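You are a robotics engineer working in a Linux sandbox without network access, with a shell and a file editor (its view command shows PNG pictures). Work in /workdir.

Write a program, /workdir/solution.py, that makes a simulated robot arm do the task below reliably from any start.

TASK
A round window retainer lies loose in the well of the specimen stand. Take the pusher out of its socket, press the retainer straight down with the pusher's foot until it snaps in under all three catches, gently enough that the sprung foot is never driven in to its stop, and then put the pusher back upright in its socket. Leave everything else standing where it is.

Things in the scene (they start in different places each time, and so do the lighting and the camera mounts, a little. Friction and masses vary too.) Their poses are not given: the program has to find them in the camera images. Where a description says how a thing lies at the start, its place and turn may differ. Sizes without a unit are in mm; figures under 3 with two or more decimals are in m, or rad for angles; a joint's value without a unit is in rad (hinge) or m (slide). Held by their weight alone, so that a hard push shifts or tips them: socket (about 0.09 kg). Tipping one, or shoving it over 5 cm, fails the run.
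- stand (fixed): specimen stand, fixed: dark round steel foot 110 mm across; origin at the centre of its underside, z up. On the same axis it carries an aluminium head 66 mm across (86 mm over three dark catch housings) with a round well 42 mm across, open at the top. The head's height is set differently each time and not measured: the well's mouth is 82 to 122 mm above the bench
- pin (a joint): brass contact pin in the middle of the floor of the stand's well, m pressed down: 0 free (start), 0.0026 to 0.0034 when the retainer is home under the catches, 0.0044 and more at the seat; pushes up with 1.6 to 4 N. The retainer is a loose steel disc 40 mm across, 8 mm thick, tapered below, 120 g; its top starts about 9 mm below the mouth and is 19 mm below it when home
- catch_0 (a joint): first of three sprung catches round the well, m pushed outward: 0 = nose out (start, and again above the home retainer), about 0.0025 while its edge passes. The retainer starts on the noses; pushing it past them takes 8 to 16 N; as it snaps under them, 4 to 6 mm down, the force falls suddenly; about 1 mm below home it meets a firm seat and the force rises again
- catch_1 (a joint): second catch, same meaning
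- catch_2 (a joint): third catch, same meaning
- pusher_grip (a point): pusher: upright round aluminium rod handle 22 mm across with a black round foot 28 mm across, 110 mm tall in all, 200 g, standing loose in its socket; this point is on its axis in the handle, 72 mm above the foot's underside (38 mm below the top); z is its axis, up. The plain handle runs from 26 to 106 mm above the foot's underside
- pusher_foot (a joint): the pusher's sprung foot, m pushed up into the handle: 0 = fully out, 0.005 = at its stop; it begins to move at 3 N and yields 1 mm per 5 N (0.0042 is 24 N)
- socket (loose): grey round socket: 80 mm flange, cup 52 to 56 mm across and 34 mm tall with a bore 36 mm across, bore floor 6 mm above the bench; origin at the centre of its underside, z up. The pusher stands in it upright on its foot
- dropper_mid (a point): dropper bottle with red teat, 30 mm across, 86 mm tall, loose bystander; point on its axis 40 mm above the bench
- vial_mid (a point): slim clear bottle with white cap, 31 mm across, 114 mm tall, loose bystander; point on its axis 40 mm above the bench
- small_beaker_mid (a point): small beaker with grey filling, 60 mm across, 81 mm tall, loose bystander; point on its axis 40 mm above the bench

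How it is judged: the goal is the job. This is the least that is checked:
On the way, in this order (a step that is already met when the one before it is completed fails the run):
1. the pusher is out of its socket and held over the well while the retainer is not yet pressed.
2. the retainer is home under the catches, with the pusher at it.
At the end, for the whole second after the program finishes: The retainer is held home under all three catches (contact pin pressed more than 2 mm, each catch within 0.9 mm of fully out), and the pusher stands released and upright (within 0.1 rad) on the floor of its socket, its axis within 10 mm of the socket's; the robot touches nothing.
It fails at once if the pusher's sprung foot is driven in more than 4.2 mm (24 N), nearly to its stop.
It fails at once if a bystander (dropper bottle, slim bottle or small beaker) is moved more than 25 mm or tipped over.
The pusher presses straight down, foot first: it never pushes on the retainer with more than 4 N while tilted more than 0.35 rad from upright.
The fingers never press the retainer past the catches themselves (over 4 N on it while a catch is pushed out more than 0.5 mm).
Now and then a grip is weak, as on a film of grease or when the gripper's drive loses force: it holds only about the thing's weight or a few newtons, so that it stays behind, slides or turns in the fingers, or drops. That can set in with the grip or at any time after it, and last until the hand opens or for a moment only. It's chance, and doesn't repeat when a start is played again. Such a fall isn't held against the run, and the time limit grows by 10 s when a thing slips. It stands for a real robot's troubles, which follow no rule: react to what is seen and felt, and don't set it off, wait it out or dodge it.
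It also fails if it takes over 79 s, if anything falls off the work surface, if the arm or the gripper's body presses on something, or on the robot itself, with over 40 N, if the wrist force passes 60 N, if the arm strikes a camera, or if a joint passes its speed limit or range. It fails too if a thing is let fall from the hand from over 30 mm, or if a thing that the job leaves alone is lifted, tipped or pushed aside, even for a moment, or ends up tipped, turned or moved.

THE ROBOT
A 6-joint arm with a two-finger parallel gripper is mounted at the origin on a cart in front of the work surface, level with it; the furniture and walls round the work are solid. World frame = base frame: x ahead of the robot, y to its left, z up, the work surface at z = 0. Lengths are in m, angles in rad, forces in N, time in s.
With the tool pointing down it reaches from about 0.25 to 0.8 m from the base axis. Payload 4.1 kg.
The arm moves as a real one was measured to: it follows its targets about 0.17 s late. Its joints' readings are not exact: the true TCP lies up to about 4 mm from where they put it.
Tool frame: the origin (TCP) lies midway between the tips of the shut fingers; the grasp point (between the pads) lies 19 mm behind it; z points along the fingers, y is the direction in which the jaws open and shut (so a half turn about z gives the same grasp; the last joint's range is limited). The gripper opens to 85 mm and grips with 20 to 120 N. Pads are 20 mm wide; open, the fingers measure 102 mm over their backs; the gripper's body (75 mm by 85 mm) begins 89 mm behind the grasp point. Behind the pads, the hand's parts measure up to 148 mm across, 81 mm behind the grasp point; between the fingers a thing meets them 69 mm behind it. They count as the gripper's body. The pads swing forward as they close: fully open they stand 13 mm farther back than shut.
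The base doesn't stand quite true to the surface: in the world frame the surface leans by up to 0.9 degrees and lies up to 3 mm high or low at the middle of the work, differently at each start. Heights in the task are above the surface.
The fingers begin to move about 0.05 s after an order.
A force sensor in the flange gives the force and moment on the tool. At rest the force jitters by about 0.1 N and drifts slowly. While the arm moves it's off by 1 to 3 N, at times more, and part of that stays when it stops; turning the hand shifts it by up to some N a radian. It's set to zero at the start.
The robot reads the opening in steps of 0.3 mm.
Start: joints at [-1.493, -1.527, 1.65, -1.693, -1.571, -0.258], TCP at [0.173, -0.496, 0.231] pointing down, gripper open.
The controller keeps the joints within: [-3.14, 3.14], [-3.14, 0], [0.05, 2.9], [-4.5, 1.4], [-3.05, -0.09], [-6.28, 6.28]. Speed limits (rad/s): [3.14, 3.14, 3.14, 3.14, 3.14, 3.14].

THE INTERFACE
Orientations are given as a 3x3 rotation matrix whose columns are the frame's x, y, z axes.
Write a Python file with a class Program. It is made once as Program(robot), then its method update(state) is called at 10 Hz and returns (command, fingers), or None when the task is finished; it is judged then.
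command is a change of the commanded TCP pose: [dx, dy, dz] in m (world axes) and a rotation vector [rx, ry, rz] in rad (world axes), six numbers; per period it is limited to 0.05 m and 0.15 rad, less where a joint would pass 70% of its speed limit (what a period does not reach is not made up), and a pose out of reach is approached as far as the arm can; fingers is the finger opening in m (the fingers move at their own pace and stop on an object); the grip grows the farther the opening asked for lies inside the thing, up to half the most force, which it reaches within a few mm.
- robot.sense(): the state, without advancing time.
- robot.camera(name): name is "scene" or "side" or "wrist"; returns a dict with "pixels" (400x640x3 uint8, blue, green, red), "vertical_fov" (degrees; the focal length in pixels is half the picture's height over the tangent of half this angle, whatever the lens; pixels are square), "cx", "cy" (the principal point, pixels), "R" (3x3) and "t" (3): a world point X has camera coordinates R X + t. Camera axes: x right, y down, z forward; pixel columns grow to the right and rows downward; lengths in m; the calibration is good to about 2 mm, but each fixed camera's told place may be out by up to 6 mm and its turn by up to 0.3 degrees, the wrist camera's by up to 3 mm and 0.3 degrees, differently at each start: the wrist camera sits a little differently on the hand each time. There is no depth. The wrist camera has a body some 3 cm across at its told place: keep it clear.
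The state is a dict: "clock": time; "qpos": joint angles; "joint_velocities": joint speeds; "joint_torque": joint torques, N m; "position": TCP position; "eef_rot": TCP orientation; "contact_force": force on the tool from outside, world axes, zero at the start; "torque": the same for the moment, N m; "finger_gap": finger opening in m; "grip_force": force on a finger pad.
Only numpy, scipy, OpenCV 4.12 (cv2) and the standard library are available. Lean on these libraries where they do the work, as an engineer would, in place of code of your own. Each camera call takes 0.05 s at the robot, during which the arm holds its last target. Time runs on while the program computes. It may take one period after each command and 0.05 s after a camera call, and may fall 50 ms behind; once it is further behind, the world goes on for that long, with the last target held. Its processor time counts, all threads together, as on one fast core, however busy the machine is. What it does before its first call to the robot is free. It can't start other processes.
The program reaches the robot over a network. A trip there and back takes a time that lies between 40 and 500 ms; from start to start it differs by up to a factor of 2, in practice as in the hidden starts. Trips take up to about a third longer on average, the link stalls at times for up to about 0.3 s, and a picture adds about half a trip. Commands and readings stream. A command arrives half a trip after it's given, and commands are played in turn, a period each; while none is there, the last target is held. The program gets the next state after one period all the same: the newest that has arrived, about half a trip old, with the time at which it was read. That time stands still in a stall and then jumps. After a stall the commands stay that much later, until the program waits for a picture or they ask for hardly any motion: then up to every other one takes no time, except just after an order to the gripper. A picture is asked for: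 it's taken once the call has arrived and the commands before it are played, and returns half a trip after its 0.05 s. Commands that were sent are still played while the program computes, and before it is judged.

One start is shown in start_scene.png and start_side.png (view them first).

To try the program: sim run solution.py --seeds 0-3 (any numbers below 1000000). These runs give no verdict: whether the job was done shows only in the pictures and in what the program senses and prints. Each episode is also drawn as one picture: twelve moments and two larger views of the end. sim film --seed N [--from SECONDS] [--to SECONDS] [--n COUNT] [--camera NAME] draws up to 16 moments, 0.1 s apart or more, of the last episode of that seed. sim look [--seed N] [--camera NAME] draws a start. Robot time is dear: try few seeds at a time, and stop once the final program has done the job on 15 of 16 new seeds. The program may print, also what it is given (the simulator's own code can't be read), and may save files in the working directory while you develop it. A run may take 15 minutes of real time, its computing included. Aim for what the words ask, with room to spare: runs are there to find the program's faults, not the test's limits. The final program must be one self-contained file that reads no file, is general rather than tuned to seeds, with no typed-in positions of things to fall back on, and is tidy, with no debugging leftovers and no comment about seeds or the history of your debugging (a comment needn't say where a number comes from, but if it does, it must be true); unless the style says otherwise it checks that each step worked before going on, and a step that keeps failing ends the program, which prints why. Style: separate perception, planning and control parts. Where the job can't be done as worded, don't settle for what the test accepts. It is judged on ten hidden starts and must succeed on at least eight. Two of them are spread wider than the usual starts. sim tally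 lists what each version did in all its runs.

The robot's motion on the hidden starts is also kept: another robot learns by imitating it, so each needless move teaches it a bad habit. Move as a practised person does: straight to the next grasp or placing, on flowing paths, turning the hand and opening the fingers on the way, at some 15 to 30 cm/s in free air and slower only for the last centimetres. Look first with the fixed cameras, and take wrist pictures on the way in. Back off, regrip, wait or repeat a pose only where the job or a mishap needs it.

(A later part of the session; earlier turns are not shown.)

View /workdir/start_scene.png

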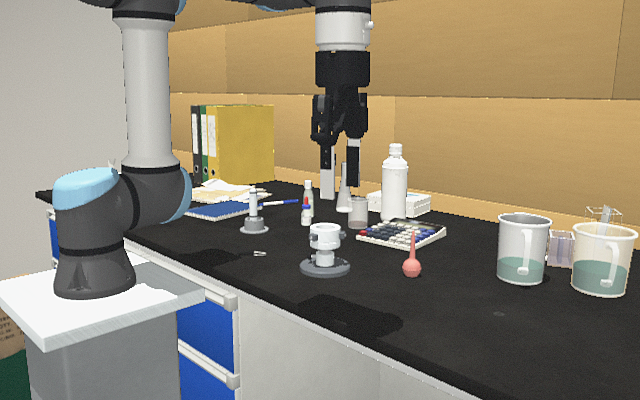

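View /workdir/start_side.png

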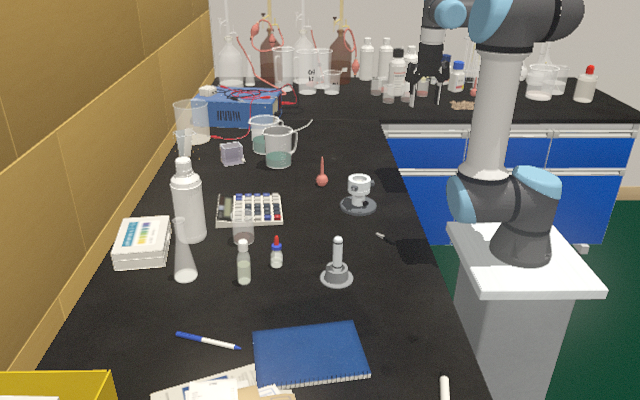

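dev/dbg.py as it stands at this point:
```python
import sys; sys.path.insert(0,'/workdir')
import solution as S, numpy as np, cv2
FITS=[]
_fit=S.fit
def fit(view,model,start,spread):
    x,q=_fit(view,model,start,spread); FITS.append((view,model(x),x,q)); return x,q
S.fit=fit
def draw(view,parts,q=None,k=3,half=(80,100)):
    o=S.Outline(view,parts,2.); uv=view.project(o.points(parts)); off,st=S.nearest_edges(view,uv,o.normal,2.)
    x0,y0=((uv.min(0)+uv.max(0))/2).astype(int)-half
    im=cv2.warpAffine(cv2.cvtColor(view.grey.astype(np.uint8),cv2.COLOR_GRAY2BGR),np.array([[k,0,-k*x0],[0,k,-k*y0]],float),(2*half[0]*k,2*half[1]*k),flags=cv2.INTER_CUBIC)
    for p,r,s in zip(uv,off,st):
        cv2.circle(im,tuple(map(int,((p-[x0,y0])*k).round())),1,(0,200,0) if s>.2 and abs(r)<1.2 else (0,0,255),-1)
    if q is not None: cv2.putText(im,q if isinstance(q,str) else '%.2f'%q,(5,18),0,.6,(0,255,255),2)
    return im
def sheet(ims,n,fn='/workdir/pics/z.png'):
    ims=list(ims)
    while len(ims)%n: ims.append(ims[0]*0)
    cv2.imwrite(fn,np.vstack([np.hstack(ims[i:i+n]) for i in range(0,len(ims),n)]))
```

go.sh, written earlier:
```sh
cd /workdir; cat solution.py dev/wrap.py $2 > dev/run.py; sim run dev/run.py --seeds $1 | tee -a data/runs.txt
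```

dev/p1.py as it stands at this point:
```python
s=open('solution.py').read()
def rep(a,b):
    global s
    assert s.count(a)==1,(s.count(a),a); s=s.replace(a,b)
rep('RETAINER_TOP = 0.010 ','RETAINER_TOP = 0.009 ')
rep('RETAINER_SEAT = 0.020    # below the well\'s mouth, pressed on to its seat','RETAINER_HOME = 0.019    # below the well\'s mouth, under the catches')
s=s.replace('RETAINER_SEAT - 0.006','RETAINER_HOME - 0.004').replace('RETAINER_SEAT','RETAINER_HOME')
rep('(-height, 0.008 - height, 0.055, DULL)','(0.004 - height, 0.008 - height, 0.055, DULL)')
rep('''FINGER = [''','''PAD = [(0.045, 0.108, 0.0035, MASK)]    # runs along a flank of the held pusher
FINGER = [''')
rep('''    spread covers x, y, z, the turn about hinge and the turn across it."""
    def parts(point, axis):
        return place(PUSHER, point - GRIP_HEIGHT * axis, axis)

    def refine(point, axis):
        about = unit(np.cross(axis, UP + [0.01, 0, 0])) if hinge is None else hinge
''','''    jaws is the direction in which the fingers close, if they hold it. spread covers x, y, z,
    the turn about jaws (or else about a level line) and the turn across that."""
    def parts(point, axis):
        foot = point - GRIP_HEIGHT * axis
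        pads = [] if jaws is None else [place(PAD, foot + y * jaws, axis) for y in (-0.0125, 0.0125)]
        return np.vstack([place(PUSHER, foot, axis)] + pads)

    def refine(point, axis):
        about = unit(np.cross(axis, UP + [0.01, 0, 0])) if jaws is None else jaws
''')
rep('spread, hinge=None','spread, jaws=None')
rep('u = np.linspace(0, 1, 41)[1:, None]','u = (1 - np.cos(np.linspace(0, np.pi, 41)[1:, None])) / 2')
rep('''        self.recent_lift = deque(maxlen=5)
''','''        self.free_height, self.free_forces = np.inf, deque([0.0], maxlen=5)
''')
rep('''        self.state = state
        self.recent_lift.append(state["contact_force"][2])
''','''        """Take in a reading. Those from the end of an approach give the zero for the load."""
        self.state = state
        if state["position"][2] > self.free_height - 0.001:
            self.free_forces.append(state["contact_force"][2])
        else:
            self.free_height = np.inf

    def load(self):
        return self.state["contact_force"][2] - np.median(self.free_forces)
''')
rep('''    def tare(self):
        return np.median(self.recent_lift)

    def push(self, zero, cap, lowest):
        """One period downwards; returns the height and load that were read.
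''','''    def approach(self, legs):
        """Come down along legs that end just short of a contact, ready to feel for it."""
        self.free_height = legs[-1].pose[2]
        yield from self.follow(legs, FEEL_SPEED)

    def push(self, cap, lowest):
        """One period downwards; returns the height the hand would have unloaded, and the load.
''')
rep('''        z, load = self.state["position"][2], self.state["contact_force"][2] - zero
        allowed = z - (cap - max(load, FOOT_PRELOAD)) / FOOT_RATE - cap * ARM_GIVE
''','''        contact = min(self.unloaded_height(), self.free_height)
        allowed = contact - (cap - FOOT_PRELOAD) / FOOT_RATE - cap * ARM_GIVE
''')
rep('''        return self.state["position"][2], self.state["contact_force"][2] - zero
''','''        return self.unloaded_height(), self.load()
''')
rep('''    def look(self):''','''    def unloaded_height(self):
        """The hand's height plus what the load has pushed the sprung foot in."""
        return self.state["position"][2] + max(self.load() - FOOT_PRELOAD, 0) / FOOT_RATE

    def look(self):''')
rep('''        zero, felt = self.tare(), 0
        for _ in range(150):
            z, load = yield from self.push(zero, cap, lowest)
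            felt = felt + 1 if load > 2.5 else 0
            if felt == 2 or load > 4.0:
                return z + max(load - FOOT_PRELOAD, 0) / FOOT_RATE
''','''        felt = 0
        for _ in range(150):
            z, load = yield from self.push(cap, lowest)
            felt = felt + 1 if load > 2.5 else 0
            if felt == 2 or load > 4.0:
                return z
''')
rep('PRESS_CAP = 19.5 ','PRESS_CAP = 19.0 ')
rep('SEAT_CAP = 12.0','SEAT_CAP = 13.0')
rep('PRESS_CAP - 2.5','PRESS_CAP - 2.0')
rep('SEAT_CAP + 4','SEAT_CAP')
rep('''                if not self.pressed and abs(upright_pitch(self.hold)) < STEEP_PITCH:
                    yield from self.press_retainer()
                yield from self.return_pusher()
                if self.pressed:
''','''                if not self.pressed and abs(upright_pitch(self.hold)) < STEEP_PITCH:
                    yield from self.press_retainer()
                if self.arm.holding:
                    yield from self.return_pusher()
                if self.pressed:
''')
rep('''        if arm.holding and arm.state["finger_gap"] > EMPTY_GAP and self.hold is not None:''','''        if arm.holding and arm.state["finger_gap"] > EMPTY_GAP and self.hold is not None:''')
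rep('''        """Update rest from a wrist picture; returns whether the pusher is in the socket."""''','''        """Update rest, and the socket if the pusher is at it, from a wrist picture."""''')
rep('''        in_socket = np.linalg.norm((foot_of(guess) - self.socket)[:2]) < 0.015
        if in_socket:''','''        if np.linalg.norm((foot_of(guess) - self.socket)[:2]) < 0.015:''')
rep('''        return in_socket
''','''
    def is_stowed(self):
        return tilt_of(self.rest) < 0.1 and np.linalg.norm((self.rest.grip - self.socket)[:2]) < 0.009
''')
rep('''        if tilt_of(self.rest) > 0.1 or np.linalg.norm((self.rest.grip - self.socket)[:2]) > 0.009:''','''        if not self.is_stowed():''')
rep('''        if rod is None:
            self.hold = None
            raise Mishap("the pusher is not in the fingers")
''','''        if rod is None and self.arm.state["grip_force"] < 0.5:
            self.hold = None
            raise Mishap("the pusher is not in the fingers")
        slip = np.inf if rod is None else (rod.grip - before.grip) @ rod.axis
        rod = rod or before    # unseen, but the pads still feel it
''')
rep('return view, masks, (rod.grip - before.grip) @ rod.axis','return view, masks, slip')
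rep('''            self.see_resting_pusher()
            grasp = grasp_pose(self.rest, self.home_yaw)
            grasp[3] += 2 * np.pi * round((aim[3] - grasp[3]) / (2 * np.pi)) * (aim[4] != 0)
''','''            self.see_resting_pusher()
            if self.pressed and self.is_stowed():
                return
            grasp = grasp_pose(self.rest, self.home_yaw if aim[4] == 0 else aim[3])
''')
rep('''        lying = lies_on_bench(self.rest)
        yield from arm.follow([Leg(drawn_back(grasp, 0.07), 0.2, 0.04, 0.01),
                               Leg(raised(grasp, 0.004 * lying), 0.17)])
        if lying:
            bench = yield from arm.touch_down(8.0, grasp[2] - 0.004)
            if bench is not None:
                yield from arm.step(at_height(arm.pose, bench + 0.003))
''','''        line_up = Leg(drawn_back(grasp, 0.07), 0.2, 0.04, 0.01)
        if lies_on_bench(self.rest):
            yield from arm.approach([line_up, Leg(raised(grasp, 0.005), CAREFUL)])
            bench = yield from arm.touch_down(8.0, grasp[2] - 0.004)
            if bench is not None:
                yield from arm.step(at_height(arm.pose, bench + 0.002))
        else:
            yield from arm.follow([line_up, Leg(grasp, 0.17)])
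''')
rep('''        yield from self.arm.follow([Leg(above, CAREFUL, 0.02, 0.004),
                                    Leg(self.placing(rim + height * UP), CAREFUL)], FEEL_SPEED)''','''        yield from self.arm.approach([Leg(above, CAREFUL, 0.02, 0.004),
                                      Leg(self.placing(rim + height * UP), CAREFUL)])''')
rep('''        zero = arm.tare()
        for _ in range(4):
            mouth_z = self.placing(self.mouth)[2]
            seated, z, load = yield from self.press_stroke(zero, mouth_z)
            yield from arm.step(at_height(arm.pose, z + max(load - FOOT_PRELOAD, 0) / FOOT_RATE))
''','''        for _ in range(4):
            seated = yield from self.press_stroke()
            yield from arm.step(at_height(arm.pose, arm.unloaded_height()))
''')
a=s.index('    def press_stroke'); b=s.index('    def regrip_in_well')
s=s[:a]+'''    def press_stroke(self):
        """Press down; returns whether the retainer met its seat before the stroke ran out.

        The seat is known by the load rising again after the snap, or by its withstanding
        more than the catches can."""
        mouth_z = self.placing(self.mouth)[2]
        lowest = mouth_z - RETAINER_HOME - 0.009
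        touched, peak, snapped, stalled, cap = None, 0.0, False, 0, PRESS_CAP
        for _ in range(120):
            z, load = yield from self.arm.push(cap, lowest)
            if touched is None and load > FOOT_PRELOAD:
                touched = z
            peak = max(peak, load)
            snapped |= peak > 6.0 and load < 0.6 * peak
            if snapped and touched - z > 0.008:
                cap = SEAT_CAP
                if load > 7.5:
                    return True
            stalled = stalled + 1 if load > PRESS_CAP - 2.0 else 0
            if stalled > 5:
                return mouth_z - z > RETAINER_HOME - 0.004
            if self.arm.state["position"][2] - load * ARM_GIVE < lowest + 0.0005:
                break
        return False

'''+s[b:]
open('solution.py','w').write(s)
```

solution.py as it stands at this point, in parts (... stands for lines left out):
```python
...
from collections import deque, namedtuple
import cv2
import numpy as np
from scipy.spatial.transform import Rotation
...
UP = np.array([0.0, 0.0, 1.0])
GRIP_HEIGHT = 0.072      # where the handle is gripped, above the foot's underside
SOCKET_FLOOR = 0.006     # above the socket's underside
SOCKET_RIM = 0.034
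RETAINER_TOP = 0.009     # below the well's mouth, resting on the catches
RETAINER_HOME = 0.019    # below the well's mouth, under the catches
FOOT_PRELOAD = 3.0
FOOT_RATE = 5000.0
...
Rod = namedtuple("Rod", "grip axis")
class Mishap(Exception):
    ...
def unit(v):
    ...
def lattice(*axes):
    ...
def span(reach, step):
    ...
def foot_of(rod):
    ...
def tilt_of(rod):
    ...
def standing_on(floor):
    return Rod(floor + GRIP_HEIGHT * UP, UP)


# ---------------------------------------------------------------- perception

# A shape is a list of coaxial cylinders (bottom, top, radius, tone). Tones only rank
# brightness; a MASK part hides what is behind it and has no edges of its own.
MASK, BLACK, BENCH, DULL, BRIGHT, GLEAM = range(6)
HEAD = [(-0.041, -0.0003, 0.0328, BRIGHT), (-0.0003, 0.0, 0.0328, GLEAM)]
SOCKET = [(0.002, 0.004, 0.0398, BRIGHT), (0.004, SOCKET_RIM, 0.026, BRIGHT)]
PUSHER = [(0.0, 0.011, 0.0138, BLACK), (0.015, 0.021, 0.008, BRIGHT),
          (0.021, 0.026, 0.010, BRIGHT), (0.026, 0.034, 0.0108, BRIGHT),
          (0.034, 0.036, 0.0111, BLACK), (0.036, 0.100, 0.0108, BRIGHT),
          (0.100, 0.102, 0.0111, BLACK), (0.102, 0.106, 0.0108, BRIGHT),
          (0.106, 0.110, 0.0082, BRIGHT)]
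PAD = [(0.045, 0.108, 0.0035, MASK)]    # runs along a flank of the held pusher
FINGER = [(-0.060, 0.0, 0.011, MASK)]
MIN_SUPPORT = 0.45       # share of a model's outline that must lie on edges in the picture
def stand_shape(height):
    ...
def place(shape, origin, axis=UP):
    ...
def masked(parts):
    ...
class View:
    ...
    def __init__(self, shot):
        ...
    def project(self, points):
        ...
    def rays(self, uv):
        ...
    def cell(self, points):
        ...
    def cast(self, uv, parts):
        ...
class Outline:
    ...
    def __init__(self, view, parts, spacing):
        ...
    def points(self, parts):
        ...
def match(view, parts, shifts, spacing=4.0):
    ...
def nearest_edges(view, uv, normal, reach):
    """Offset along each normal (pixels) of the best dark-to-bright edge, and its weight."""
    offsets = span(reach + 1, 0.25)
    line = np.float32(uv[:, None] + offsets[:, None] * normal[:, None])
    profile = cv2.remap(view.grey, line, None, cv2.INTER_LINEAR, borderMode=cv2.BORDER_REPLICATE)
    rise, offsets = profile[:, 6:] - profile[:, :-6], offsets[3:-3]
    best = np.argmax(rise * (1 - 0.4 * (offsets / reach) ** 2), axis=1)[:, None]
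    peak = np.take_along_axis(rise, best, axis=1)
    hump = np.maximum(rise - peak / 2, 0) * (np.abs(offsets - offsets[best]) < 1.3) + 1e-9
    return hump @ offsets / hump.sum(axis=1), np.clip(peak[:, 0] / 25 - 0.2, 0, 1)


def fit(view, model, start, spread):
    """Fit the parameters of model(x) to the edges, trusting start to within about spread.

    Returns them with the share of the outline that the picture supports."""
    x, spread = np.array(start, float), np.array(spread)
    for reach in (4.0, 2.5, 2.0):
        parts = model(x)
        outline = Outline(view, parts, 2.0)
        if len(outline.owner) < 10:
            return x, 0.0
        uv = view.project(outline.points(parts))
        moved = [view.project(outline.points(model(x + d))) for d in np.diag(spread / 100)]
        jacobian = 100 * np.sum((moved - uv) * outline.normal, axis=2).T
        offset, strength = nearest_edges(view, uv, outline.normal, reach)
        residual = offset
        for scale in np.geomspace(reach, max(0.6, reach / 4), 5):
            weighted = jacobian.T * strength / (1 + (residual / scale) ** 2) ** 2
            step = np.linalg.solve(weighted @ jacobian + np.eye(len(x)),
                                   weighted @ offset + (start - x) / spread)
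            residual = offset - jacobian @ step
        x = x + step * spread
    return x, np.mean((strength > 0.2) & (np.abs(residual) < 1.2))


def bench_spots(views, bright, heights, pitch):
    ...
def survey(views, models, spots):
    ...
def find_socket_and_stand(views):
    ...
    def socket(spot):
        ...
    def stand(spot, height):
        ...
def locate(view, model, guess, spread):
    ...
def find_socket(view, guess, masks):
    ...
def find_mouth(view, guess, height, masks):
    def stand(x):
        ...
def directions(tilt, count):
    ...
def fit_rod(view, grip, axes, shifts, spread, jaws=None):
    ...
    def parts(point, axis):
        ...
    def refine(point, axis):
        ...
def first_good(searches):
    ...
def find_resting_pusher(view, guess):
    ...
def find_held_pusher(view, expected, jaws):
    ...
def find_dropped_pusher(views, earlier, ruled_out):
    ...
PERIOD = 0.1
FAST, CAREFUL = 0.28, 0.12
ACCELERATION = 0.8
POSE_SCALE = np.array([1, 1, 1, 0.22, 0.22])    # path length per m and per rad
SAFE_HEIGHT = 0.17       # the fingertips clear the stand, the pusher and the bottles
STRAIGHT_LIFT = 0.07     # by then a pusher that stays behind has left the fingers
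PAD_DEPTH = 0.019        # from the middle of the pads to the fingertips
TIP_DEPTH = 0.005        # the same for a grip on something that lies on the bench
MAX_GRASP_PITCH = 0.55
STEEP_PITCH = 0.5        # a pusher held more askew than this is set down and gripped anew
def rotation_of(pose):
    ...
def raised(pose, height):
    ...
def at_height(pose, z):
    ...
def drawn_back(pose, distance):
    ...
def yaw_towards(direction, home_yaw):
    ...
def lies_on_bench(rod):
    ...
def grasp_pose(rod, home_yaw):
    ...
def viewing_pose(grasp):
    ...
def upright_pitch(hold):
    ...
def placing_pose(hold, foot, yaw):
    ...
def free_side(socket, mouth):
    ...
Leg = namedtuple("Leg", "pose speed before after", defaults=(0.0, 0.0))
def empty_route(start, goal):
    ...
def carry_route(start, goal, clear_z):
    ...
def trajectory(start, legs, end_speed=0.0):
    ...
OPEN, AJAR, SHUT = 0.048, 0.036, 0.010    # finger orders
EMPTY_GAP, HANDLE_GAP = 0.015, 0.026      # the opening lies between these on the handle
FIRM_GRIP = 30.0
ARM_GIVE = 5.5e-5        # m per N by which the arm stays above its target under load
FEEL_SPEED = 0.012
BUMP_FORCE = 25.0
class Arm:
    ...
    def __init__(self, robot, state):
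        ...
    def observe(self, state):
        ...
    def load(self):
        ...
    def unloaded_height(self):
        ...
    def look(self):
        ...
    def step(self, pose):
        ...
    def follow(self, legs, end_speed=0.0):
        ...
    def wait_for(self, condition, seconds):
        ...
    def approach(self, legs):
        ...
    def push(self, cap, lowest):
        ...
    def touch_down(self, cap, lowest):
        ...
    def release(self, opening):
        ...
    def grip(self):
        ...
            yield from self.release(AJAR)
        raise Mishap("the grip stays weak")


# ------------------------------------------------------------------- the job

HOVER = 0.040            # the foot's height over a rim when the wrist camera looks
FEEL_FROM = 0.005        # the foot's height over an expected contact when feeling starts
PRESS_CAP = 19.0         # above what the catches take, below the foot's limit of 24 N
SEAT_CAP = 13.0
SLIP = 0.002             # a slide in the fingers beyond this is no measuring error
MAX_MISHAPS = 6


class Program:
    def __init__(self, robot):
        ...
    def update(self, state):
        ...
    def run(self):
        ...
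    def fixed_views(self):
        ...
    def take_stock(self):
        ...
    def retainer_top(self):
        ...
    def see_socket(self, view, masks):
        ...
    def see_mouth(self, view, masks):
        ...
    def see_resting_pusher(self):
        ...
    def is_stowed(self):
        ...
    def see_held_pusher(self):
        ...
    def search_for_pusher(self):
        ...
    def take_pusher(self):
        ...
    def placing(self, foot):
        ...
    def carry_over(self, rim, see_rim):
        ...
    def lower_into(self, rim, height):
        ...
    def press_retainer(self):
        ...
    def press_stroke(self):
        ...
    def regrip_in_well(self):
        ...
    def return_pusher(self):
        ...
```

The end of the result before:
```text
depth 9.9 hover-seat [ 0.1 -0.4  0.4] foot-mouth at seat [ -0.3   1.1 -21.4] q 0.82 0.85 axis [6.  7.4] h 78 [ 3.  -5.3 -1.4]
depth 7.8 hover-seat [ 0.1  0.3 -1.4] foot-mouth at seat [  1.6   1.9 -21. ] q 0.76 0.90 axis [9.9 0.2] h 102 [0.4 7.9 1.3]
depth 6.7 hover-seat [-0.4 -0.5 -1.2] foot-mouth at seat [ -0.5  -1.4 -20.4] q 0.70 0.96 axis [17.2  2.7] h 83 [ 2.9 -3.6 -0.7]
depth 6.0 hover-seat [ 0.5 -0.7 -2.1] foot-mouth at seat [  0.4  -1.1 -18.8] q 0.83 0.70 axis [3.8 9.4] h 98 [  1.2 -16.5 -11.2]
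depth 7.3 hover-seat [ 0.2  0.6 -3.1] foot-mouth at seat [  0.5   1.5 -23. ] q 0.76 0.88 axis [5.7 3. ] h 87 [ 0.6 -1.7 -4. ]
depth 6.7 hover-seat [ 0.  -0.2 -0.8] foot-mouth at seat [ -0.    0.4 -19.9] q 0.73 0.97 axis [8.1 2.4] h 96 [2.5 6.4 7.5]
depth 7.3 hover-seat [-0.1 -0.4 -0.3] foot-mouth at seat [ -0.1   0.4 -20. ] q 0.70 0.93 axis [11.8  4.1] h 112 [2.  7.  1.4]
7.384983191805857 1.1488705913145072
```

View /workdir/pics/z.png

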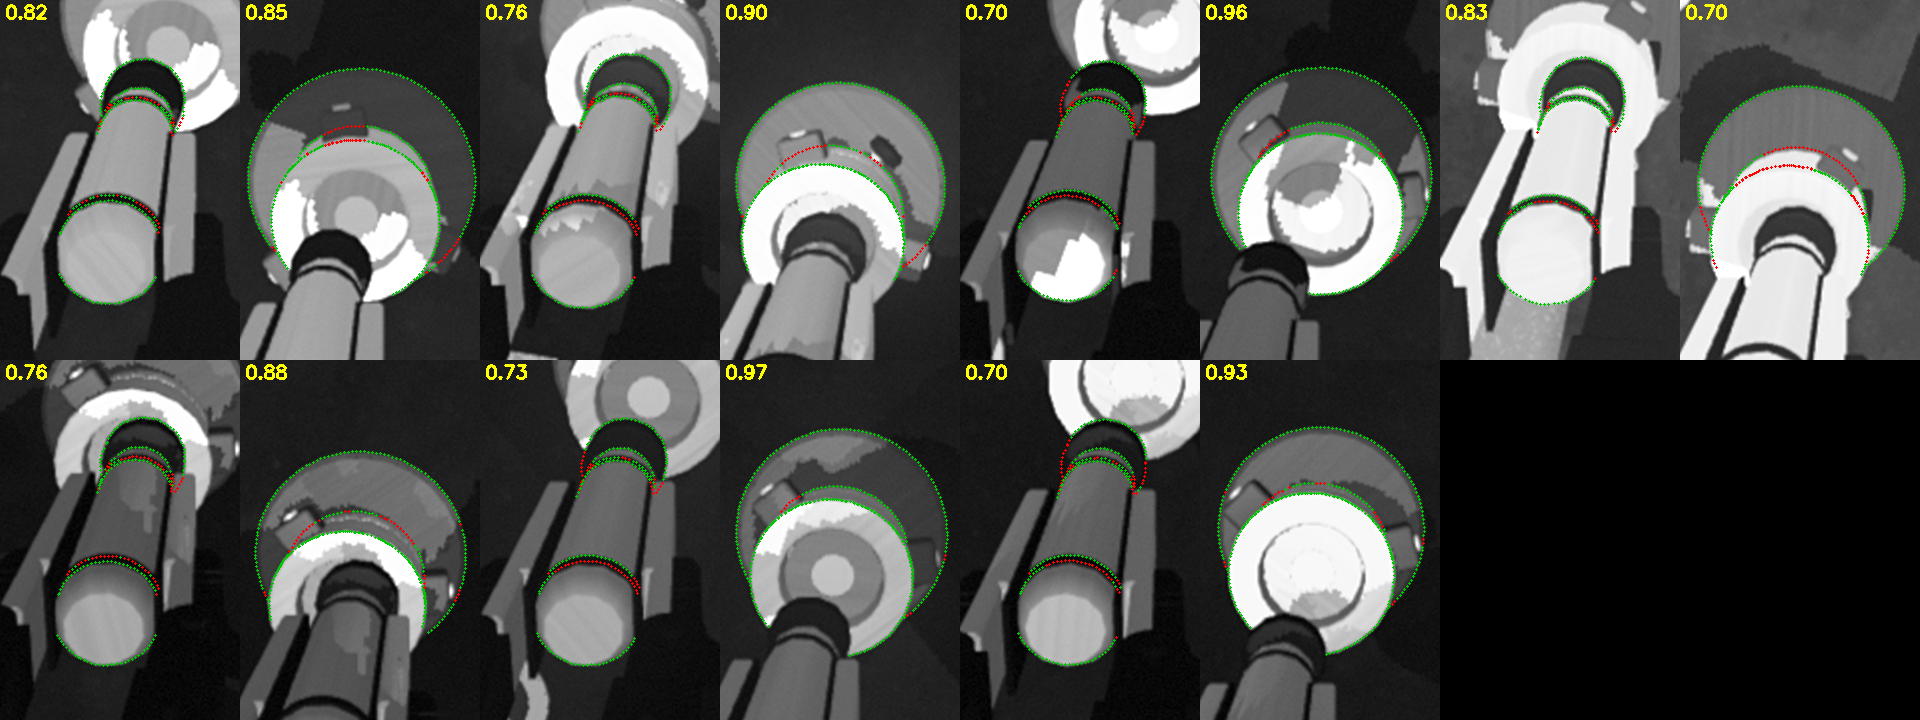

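```bash
cd /workdir; cat > dev/t7.py <<'E'
from dbg import *
import pickle,glob,sys
np.set_printoptions(precision=2,suppress=True,linewidth=200)
B,K=S.BRIGHT,S.BLACK
def shape(d):
    a,b,c,e,rr,rf,rc,rh=d
    return [(0,.011,rf,K),(.015,.021,.008,B),(.021,.026,.010,B),(.026,a,rh,B),(a,b,rr,K),(b,c,rh,B),(c,e,rr,K),(e,.106,rh,B),(.106,.110,rc,B)]
def head(d,h):
    return [(-d[0],-.0003,d[1],B),(-.0003,0,d[1],S.GLEAM),(.004-h,.008-h,d[2],S.DULL)]
items=[];heads=[]
for fn in sorted(glob.glob('data/v0_*'))+sorted(glob.glob('data/r_*')):
    d=pickle.load(open(fn,'rb')); log,pics=d[:2]; v0='v0' in fn
    iw,i1,i2=(2,0,1) if v0 else (0,1,2)
    o,m,h=S.find_socket_and_stand([S.View(pics[i1][1]),S.View(pics[i2][1])])
    st=log[0][0]; v=S.View(pics[iw][1]); R=st['eef_rot']; mount=v.R@R, v.R@st['position']+v.t
    for i in ((5,6,8,9) if v0 else (4,6)):
        v=S.View(pics[i][1]); R=v.R.T@mount[0]; p=v.R.T@(mount[1]-v.t)
        rod=S.find_held_pusher(v,S.Rod(p-.019*R[:,2],-R[:,2]),R[:,1]); items.append((v,rod,R))
        if i in ((5,6,8) if v0 else (4,)):
            masks=S.masked(np.vstack([S.place(S.FINGER,p+y*R[:,1],R[:,2]) for y in (-.014,.014)]+[S.place(S.PUSHER,S.foot_of(rod),rod.axis)]))
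            heads.append((v,S.find_mouth(v,m,h,masks),h+.002,masks))
D=np.array([.034,.036,.100,.102,.0111,.0138,.0082,.0108])
for it in range(5):
    X=[];Q=[]
    for v,rod,R in items:
        def m(x):
            ax=S.unit(S.UP+x[3]*R[:,0]+x[4]*R[:,1]); f=x[:3]-.072*ax
            return np.vstack([S.place(shape(x[5:]),f,ax)]+[S.place(S.PAD,f+y*R[:,1],ax) for y in (-.0125,.0125)])
        x,q=S.fit(v,m,np.r_[rod.grip,0,0,D],[.003]*3+[.004,.006]+[.0007]*4+[.0001,.00002,.0002,.00002]); X.append(x[3:]);Q.append(q)
    X=np.array(X); D[:5]=np.median(X[:,2:7],0); D[6]=np.median(X[:,8]); print(np.median(X,0)*1e3,X.std(0)*1e3,np.mean(Q))
X=[]
for v,m0,h,masks in heads:
    x,q=S.fit(v,lambda x:np.vstack([S.place(head(x[6:],h+x[3]),x[:3],S.unit(np.r_[x[4:6],1])),masks]),np.r_[m0,0,0,0,.040,.0328,.055],[.005,.005,.005,.002,.006,.006,.003,.00001,.0005]); X.append(x[3:]); print(x[3:]*1e3,q)
E
python3 dev/t7.py
```

```text
[  2.76   0.85  33.08  36.03  99.21 102.61  11.22  13.8    8.2   10.8 ] [1.29 3.79 0.06 0.07 0.18 0.22 0.01 0.   0.04 0.  ] 0.8840574533851635
[  2.51   0.78  32.49  35.93  99.15 102.63  11.28  13.8    8.19  10.8 ] [1.36 3.86 0.08 0.08 0.18 0.22 0.01 0.   0.04 0.  ] 0.8869804792969388
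[  2.42   0.68  32.21  35.78  99.14 102.56  11.31  13.8    8.18  10.8 ] [1.39 3.91 0.08 0.08 0.18 0.22 0.02 0.   0.04 0.  ] 0.8891082175305606
[  2.2    0.6   32.09  35.65  99.13 102.51  11.34  13.8    8.17  10.8 ] [1.4  3.93 0.08 0.08 0.18 0.22 0.02 0.   0.04 0.  ] 0.8900331331395366
[  2.06   0.56  32.03  35.55  99.12 102.46  11.35  13.8    8.17  10.8 ] [1.41 3.93 0.09 0.09 0.18 0.23 0.02 0.   0.04 0.  ] 0.8927963612552945
[ 0.59 -5.38 -0.83 39.75 32.8  54.84] 0.8472222222222222
[ 0.46 -4.28  1.19 40.06 32.8  54.93] 0.8537234042553191
[ 0.73 -4.99  1.17 40.06 32.8  54.91] 0.8474114441416893
[-0.53  8.07 -1.   39.37 32.8  55.16] 0.8978328173374613
[-0.54  8.   -2.7  38.75 32.8  55.09] 0.9189944134078212
[-0.33  8.12 -1.81 38.6  32.8  55.09] 0.9088235294117647
[ 0.48 -4.08  0.3  40.44 32.8  54.89] 0.9548022598870056
[ 0.62 -2.16  1.12 40.04 32.8  54.96] 0.9618528610354223
[ 0.78 -2.18  1.18 39.75 32.8  54.91] 0.9630681818181818
[ -0.39 -16.61 -10.09  34.36  32.8   54.72] 0.7602523659305994
[-0.8  -1.81 -4.69 37.22 32.8  54.99] 0.9064516129032258
[ 1.02  6.68  6.58 40.52 32.8  55.09] 0.9644970414201184
[ 0.37  7.02  1.3  39.21 32.8  54.99] 0.9287833827893175
```

```bash
cd /workdir; cat > dev/p3.py <<'E'
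exec(open('dev/p1.py').read().split("rep('RETAINER_TOP")[0])
rep('(0.026, 0.034, 0.0108','(0.026, 0.032, 0.0108')
rep('(0.034, 0.036, 0.0111, BLACK), (0.036, 0.100, 0.0108','(0.032, 0.0355, 0.0114, BLACK), (0.0355, 0.099, 0.0108')
rep('(0.100, 0.102, 0.0111, BLACK), (0.102,','(0.099, 0.1025, 0.0114, BLACK), (0.1025,')
s=s.replace('-0.041','-0.040').replace('0.0328','0.0327')
rep('np.geomspace(reach, max(0.6, reach / 4), 5)','np.geomspace(1.5 * reach, reach / 2, 4)')
rep('for reach in (4.0, 2.5, 2.0)','for reach in (4.0, 3.0, 2.0)')
open('solution.py','w').write(s)
E
python3 dev/p3.py; python3 dev/t6.py; cat > dev/t8.py <<'E'
from dbg import *
import pickle,glob
fn=sorted(glob.glob('data/r_*'))[0]
log,pics,fits=pickle.load(open(fn,'rb'))
o,m,h=S.find_socket_and_stand([S.View(pics[1][1]),S.View(pics[2][1])])
st=log[0][0]; v=S.View(pics[0][1]); R=st['eef_rot']; mount=v.R@R, v.R@st['position']+v.t
ims=[]
for i in (4,5):
    v=S.View(pics[i][1]); R=v.R.T@mount[0]; p=v.R.T@(mount[1]-v.t)
    rod=S.find_held_pusher(v,S.Rod(p-.019*R[:,2],-R[:,2]),R[:,1])
    masks=S.masked(np.vstack([S.place(S.FINGER,p+y*R[:,1],R[:,2]) for y in (-.014,.014)]+[S.place(S.PUSHER,S.foot_of(rod),rod.axis)]))
    x=S.find_mouth(v,m,h,masks); ims.append(draw(v,FITS[-1][1],FITS[-1][3],6,(75,80)))
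sheet(ims,2)
E
python3 dev/t8.py
```

View /workdir/pics/z.png

```text
depth 11.3 hover-seat [ 0.3 -0.3  0.5] foot-mouth at seat [ -0.2   2.1 -22.8] q 0.96 0.86 axis [4.3 7.9] h 77 [ 4. -4. -9.]
depth 10.9 hover-seat [ 0.1  0.3 -1.4] foot-mouth at seat [  1.5   2.7 -24.2] q 0.95 0.89 axis [-2.1 -3.7] h 102 [ 1.2  8.4 -0.4]
depth 10.4 hover-seat [-0.4 -0.5 -0.8] foot-mouth at seat [ -0.5  -0.6 -23.3] q 0.82 0.95 axis [ 4.2 -1.9] h 84 [ 3.3 -3.3 -2.3]
depth 10.8 hover-seat [ 0.4 -0.4  0. ] foot-mouth at seat [  0.4   0.4 -21.5] q 0.93 0.75 axis [-6.   6.5] h 98 [  3.6 -16.9 -16.3]
depth 8.8 hover-seat [ 0.2  0.6 -3. ] foot-mouth at seat [  0.4   1.7 -23.1] q 0.90 0.89 axis [3.6 2.3] h 87 [ 1.5 -1.7 -7.7]
depth 10.6 hover-seat [ 0.  -0.2 -0.4] foot-mouth at seat [  0.    1.  -22.1] q 0.86 0.96 axis [-5.8 -1.2] h 97 [3.1 6.8 6.1]
depth 10.6 hover-seat [-0.  -0.3 -0.1] foot-mouth at seat [ -0.1   0.9 -22. ] q 0.82 0.92 axis [0.7 1.2] h 112 [ 3.5  7.2 -0.1]
10.47539051376994 0.7533191996827354
```

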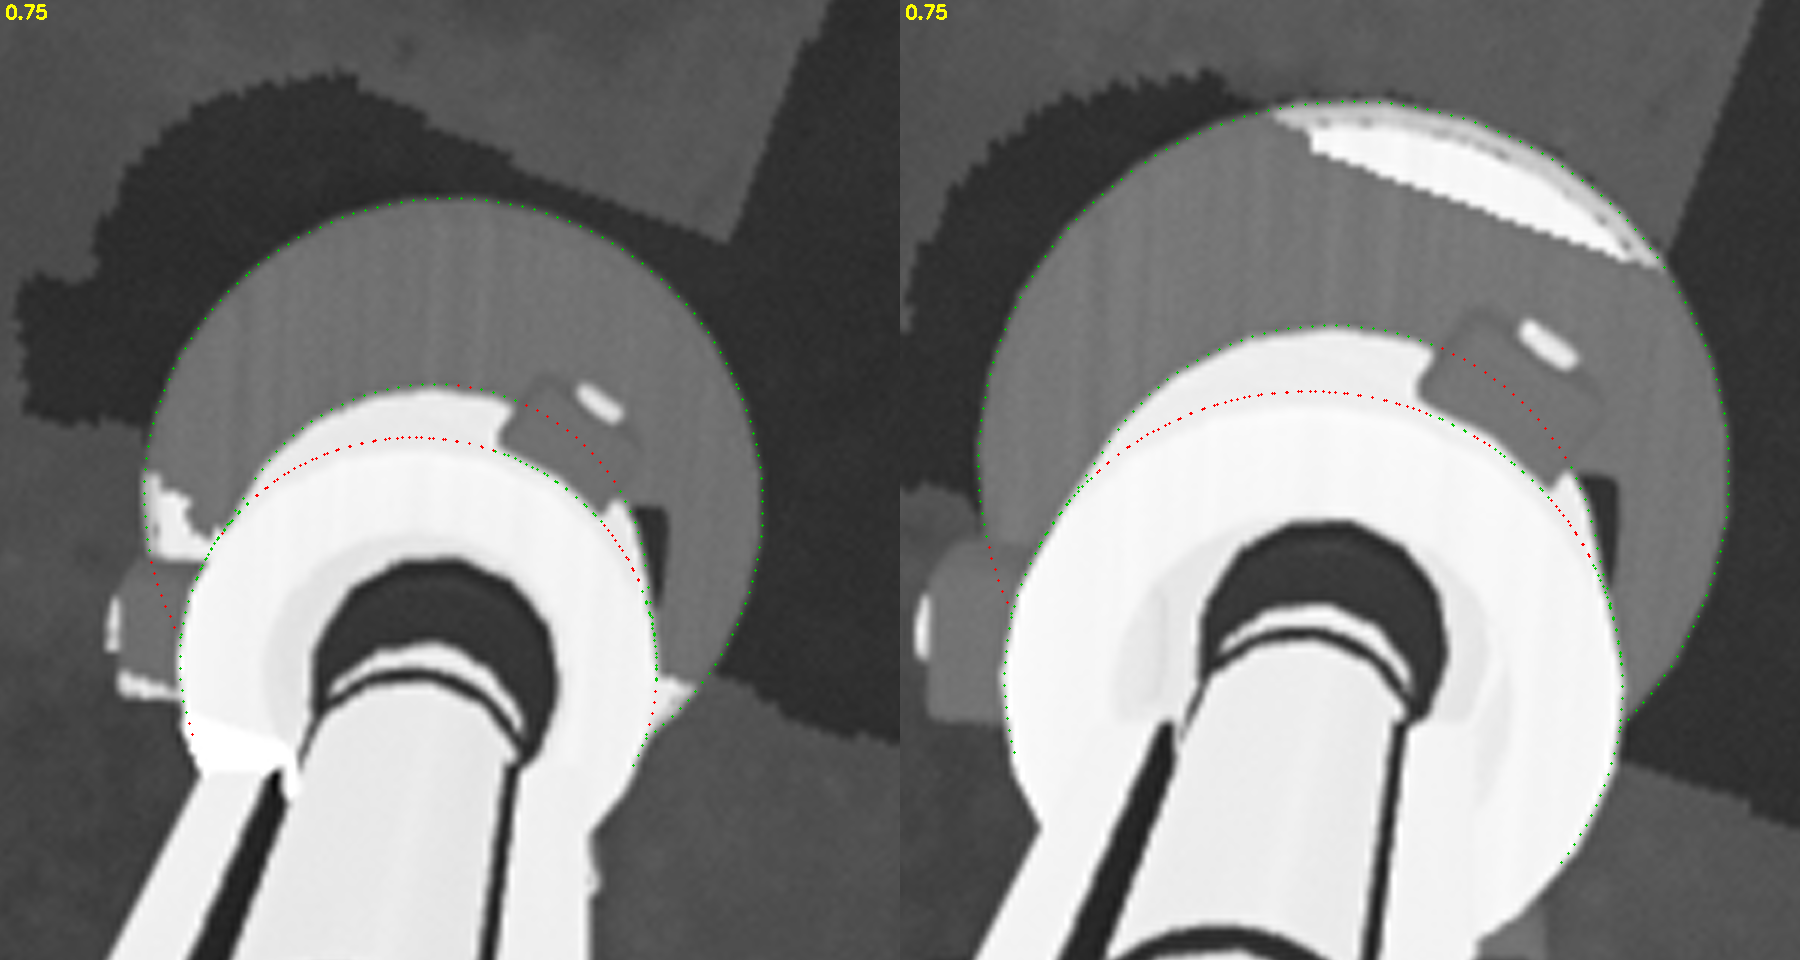

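```bash
cd /workdir; cat > dev/p4.py <<'E'
exec(open('dev/p1.py').read().split("rep('RETAINER_TOP")[0])
rep('np.clip(peak[:, 0] / 25 - 0.2, 0, 1)','np.clip(peak[:, 0] / 6 - 0.5, 0, 1)')
rep('(strength > 0.2)','(strength == 1)')
rep('np.geomspace(1.5 * reach, reach / 2, 4)','np.geomspace(1.5 * reach, 0.4 * reach, 5)')
rep('FEEL_FROM = 0.005','FEEL_FROM = 0.0045')
open('solution.py','w').write(s)
E
python3 dev/p4.py; sed -i 's/s>.2 and/s>.99 and/' dev/dbg.py; python3 dev/t6.py; python3 dev/t8.py
```

View /workdir/pics/z.png

```text
depth 11.1 hover-seat [ 0.1 -0.3  0.5] foot-mouth at seat [ -0.2   1.6 -22.6] q 0.96 0.84 axis [4.3 7.8] h 77 [ 3.7 -4.9 -3.1]
depth 10.9 hover-seat [ 0.1  0.3 -1.4] foot-mouth at seat [  1.5   2.7 -24.3] q 0.95 0.89 axis [-2.2 -3.7] h 102 [ 1.2  8.4 -0.5]
depth 10.3 hover-seat [-0.4 -0.5 -0.9] foot-mouth at seat [ -0.5  -0.6 -23.3] q 0.82 0.96 axis [ 3.9 -1.6] h 84 [ 3.4 -3.2 -2.3]
depth 12.1 hover-seat [ 0.3 -0.3  0.6] foot-mouth at seat [  0.6  -0.6 -22.2] q 0.93 0.74 axis [-6.   6.3] h 97 [  4.7 -19.8  -4.5]
depth 8.7 hover-seat [ 0.2  0.6 -2.9] foot-mouth at seat [  0.4   1.7 -23.1] q 0.90 0.89 axis [3.7 2.2] h 87 [ 1.6 -1.5 -7.3]
depth 10.6 hover-seat [ 0.  -0.2 -0.4] foot-mouth at seat [ -0.    1.  -22.1] q 0.86 0.96 axis [-5.9 -1.1] h 96 [3.  7.  6.3]
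depth 10.5 hover-seat [-0.  -0.3 -0.1] foot-mouth at seat [ -0.1   0.9 -22. ] q 0.82 0.93 axis [0.9 1. ] h 112 [ 3.3  7.3 -0. ]
10.623173005126525 0.9500294280416284
```

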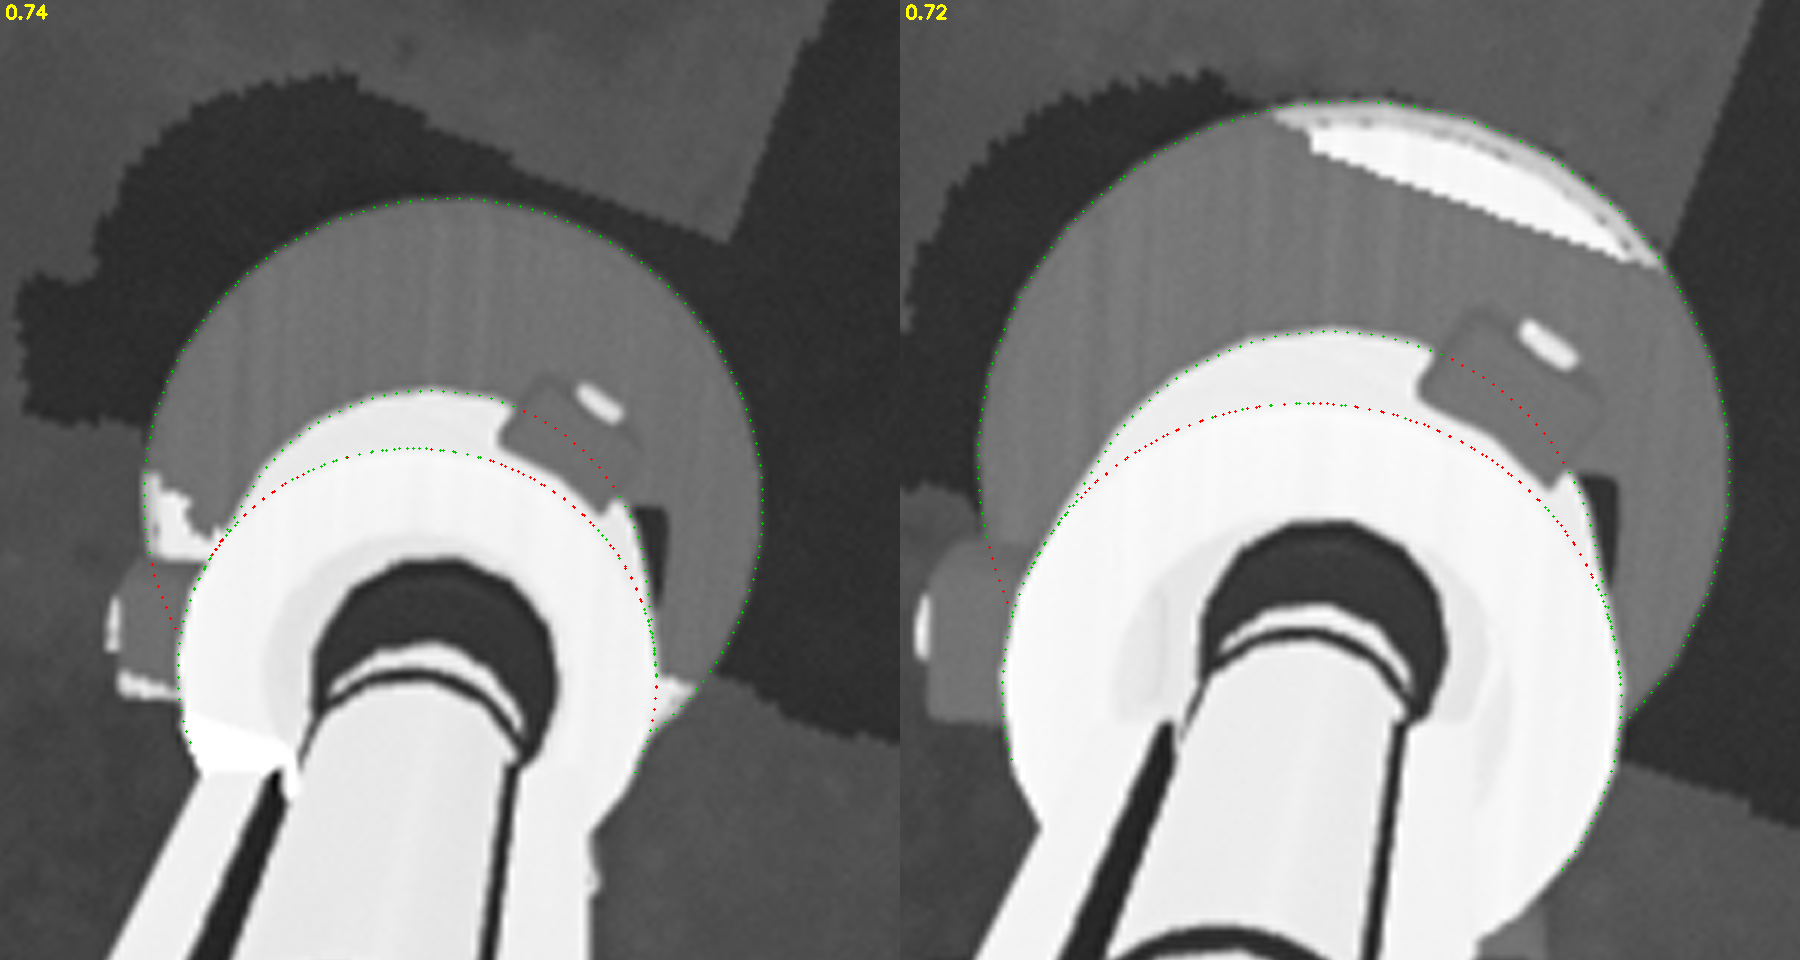

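```bash
cd /workdir; cat > dev/f_again.py <<'E'

_Q=Program
class Program(_Q):
    n=0; lift=0
    def update(s,st):
        faking = s.arm is not None and s.lift<10 and s.arm.fingers==SHUT
        if faking:
            st=dict(st)
            if s.arm.holding: s.lift+=1
            if st['finger_gap']<.03: st['finger_gap']=.02; st['grip_force']=60.
        out=super().update(st)
        if out and s.lift<7 and out[1]==SHUT: out=(out[0],0.026)
        return out
    def press_retainer(s):
        yield from super().press_retainer()
        s.pressed=False
        yield from super().press_retainer()
E
cat > dev/f_drop.py <<'E'

_Q=Program
class Program(_Q):
    k=0
    def update(s,st):
        out=super().update(st)
        if out and s.arm.holding and s.pressed==WHEN and s.k<3 and (s.k or np.linalg.norm((s.arm.pose[:3]-(s.mouth if WHEN else s.socket))[:2])>DIST):
            s.k+=1; out=(out[0],0.026)
        return out
    def search_for_pusher(s):
        yield from super().search_for_pusher(); print('t=%.1f search ->'%s.arm.state['clock'],s.rest)
E
(echo "WHEN=False;DIST=0.07"; cat dev/f_drop.py) > dev/f1.py
bash dev/go.sh 7 dev/f_again.py; bash dev/go.sh 10-11 dev/f1.py
```

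```text
seed 7: ran (26.12 s, 0.32 s of it while the program computed)
  peaks (forces smoothed over 0.04 s; joint_speed as a share of its limit): {'wrist_N': 16.75, 'joint_speed': 0.18}
  printed:
      socket [ 471.  -259.9   -2.3] d [-3.   0.1 -2.3] q 0.97
    t=2.8 rest foot-socket [1.  2.3 5.7] [-0.006 -0.009  1.   ] q 0.82
    at 5.7 s: the pusher slipped out of the fingers
      socket [ 471.  -260.    -2.5] d [-0.  -0.2 -0.2] q 0.99
    t=7.2 rest foot-socket [0.9 2.2 5.8] [-0.003 -0.01   1.   ] q 0.76
    t=10.8 hold foot [-1.  -1.  52.9] [ 0.004  0.001 -1.   ] slip 0.1 q 0.94 grip 59
      mouth [527.6   8.7  93.7] d [0.6 8.5 5.2] q 0.95
      stroke True 6.1:1 7.5:-0 8.3:0 8.8:0 9.2:4 9.6:7 10.2:9 11.0:9 11.5:9 11.9:9 12.7:8 14.9:0 15.5:1 16.1:1 16.8:1 17.7:2 18.7:2 18.8:7
    t=14.0 hold foot [-1.1 -0.9 52.2] [ 0.009  0.001 -1.   ] slip 0.7 q 0.93 grip 60
    t=15.0 hold foot [-0.9 -0.9 52.5] [ 0.006  0.001 -1.   ] slip -0.3 q 0.93 grip 59
      mouth [527.3   7.8  95.6] d [-0.3 -0.9  2. ] q 0.94
      stroke True 6.1:-0 7.5:0 8.3:0 8.8:-0 9.6:-0 10.7:0 11.8:0 12.8:0 13.6:-1 14.6:0 15.6:1 16.6:0 17.5:-0 18.5:0 19.4:1 20.3:2 20.4:6 20.4:10 20.5:13 20.6:15 20.6:17 20.7:17 20.6:18 20.7:18 20.6:18 20.7:18
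    t=19.0 hold foot [-1.2 -0.8 52.1] [ 0.011  0.001 -1.   ] slip 0.5 q 0.92 grip 61
    t=21.2 hold foot [-0.8 -0.9 52.5] [ 0.005  0.001 -1.   ] slip -0.4 q 0.84 grip 59
      socket [ 471.1 -260.    -2.1] d [0.1 0.1 0.4] q 1.00
      socket [ 471.2 -259.9   -2. ] d [0.1 0.1 0.2] q 1.00
    t=24.4 rest foot-socket [-0.3 -0.2  6.2] [-0.005 -0.013  1.   ] q 0.86
    done: the retainer is home and the pusher stands in its socket
    /workdir/data/r_1799217706797779893.pkl
seed 7 drawn, picture: /workdir/pics/film_25_7.png
1 run
seed 10: stopped at 13.08 s: the force at the wrist passed 60 N (13.08 s, 0.66 s of it while the program computed)
  peaks (forces smoothed over 0.04 s; joint_speed as a share of its limit): {'wrist_N': 63.78, 'joint_speed': 0.66}
  printed:
      socket [528.7 101.    0.9] d [-1.3 -3.   0.9] q 0.99
    t=3.7 rest foot-socket [-1.7  0.7  6.2] [ 0.003 -0.008  1.   ] q 0.84
    at 6.8 s: the pusher slipped out of the fingers
    t=6.8 search -> Rod(grip=array([0.618, 0.024, 0.012]), axis=array([ 9.84807753e-01, -1.73648178e-01,  6.12323400e-17]))
    t=8.4 rest foot-socket [ 28.9 -45.1   0.3] [ 0.984 -0.146  0.105] q 0.55
    t=10.9 rest foot-socket [ 27.  -55.7   6.8] [ 0.995 -0.097 -0.   ] q 0.74
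seed 11: ran (21.77 s, 0.38 s of it while the program computed)
  peaks (forces smoothed over 0.04 s; joint_speed as a share of its limit): {'wrist_N': 9.32, 'joint_speed': 0.22}
  printed:
      socket [494.4  44.1  -5.4] d [-11.6   4.1  -5.4] q 0.93
    t=3.3 rest foot-socket [0.5 1.  5. ] [0.001 0.    1.   ] q 0.67
    at 6.6 s: the pusher slipped out of the fingers
    t=6.6 search -> Rod(grip=array([ 0.478, -0.044,  0.072]), axis=array([0., 0., 1.]))
    t=8.1 rest foot-socket [-26.1 -86.2   3.9] [-0.002  0.003  1.   ] q 0.33
    t=11.8 hold foot [-0.6  0.8 57.9] [-0.011  0.002 -1.   ] slip -4.9 q 0.83 grip 61
      mouth [ 381.1 -306.   101. ] d [-1.3 -6.1  0.1] q 0.88
      stroke True 7.1:-0 8.2:-0 9.2:-1 10.4:-0 11.5:-1 12.7:-0 13.6:4 14.0:6 14.7:8 15.4:9 16.0:9 16.6:9 19.0:-0 19.7:2 20.4:2 21.3:0 22.5:2 23.2:5
    t=14.9 hold foot [-0.8  0.8 57.4] [-0.006  0.002 -1.   ] slip 0.5 q 0.87 grip 62
    t=17.5 hold foot [-0.5  0.8 57.8] [-0.012  0.002 -1.   ] slip -0.4 q 0.89 grip 61
      socket [493.8  43.8  -7.4] d [-0.6 -0.3 -2. ] q 1.00
      socket [493.8  43.3  -4.3] d [-0.1 -0.5  3.1] q 1.00
    t=20.2 rest foot-socket [-0.3 -0.   6.6] [-0.004  0.006  1.   ] q 0.82
    done: the retainer is home and the pusher stands in its socket
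    /workdir/data/r_1799217775904466002.pkl
seed 10 drawn, picture: /workdir/pics/film_27_10.png
seed 11 drawn, picture: /workdir/pics/film_27_11.png
2 run
```

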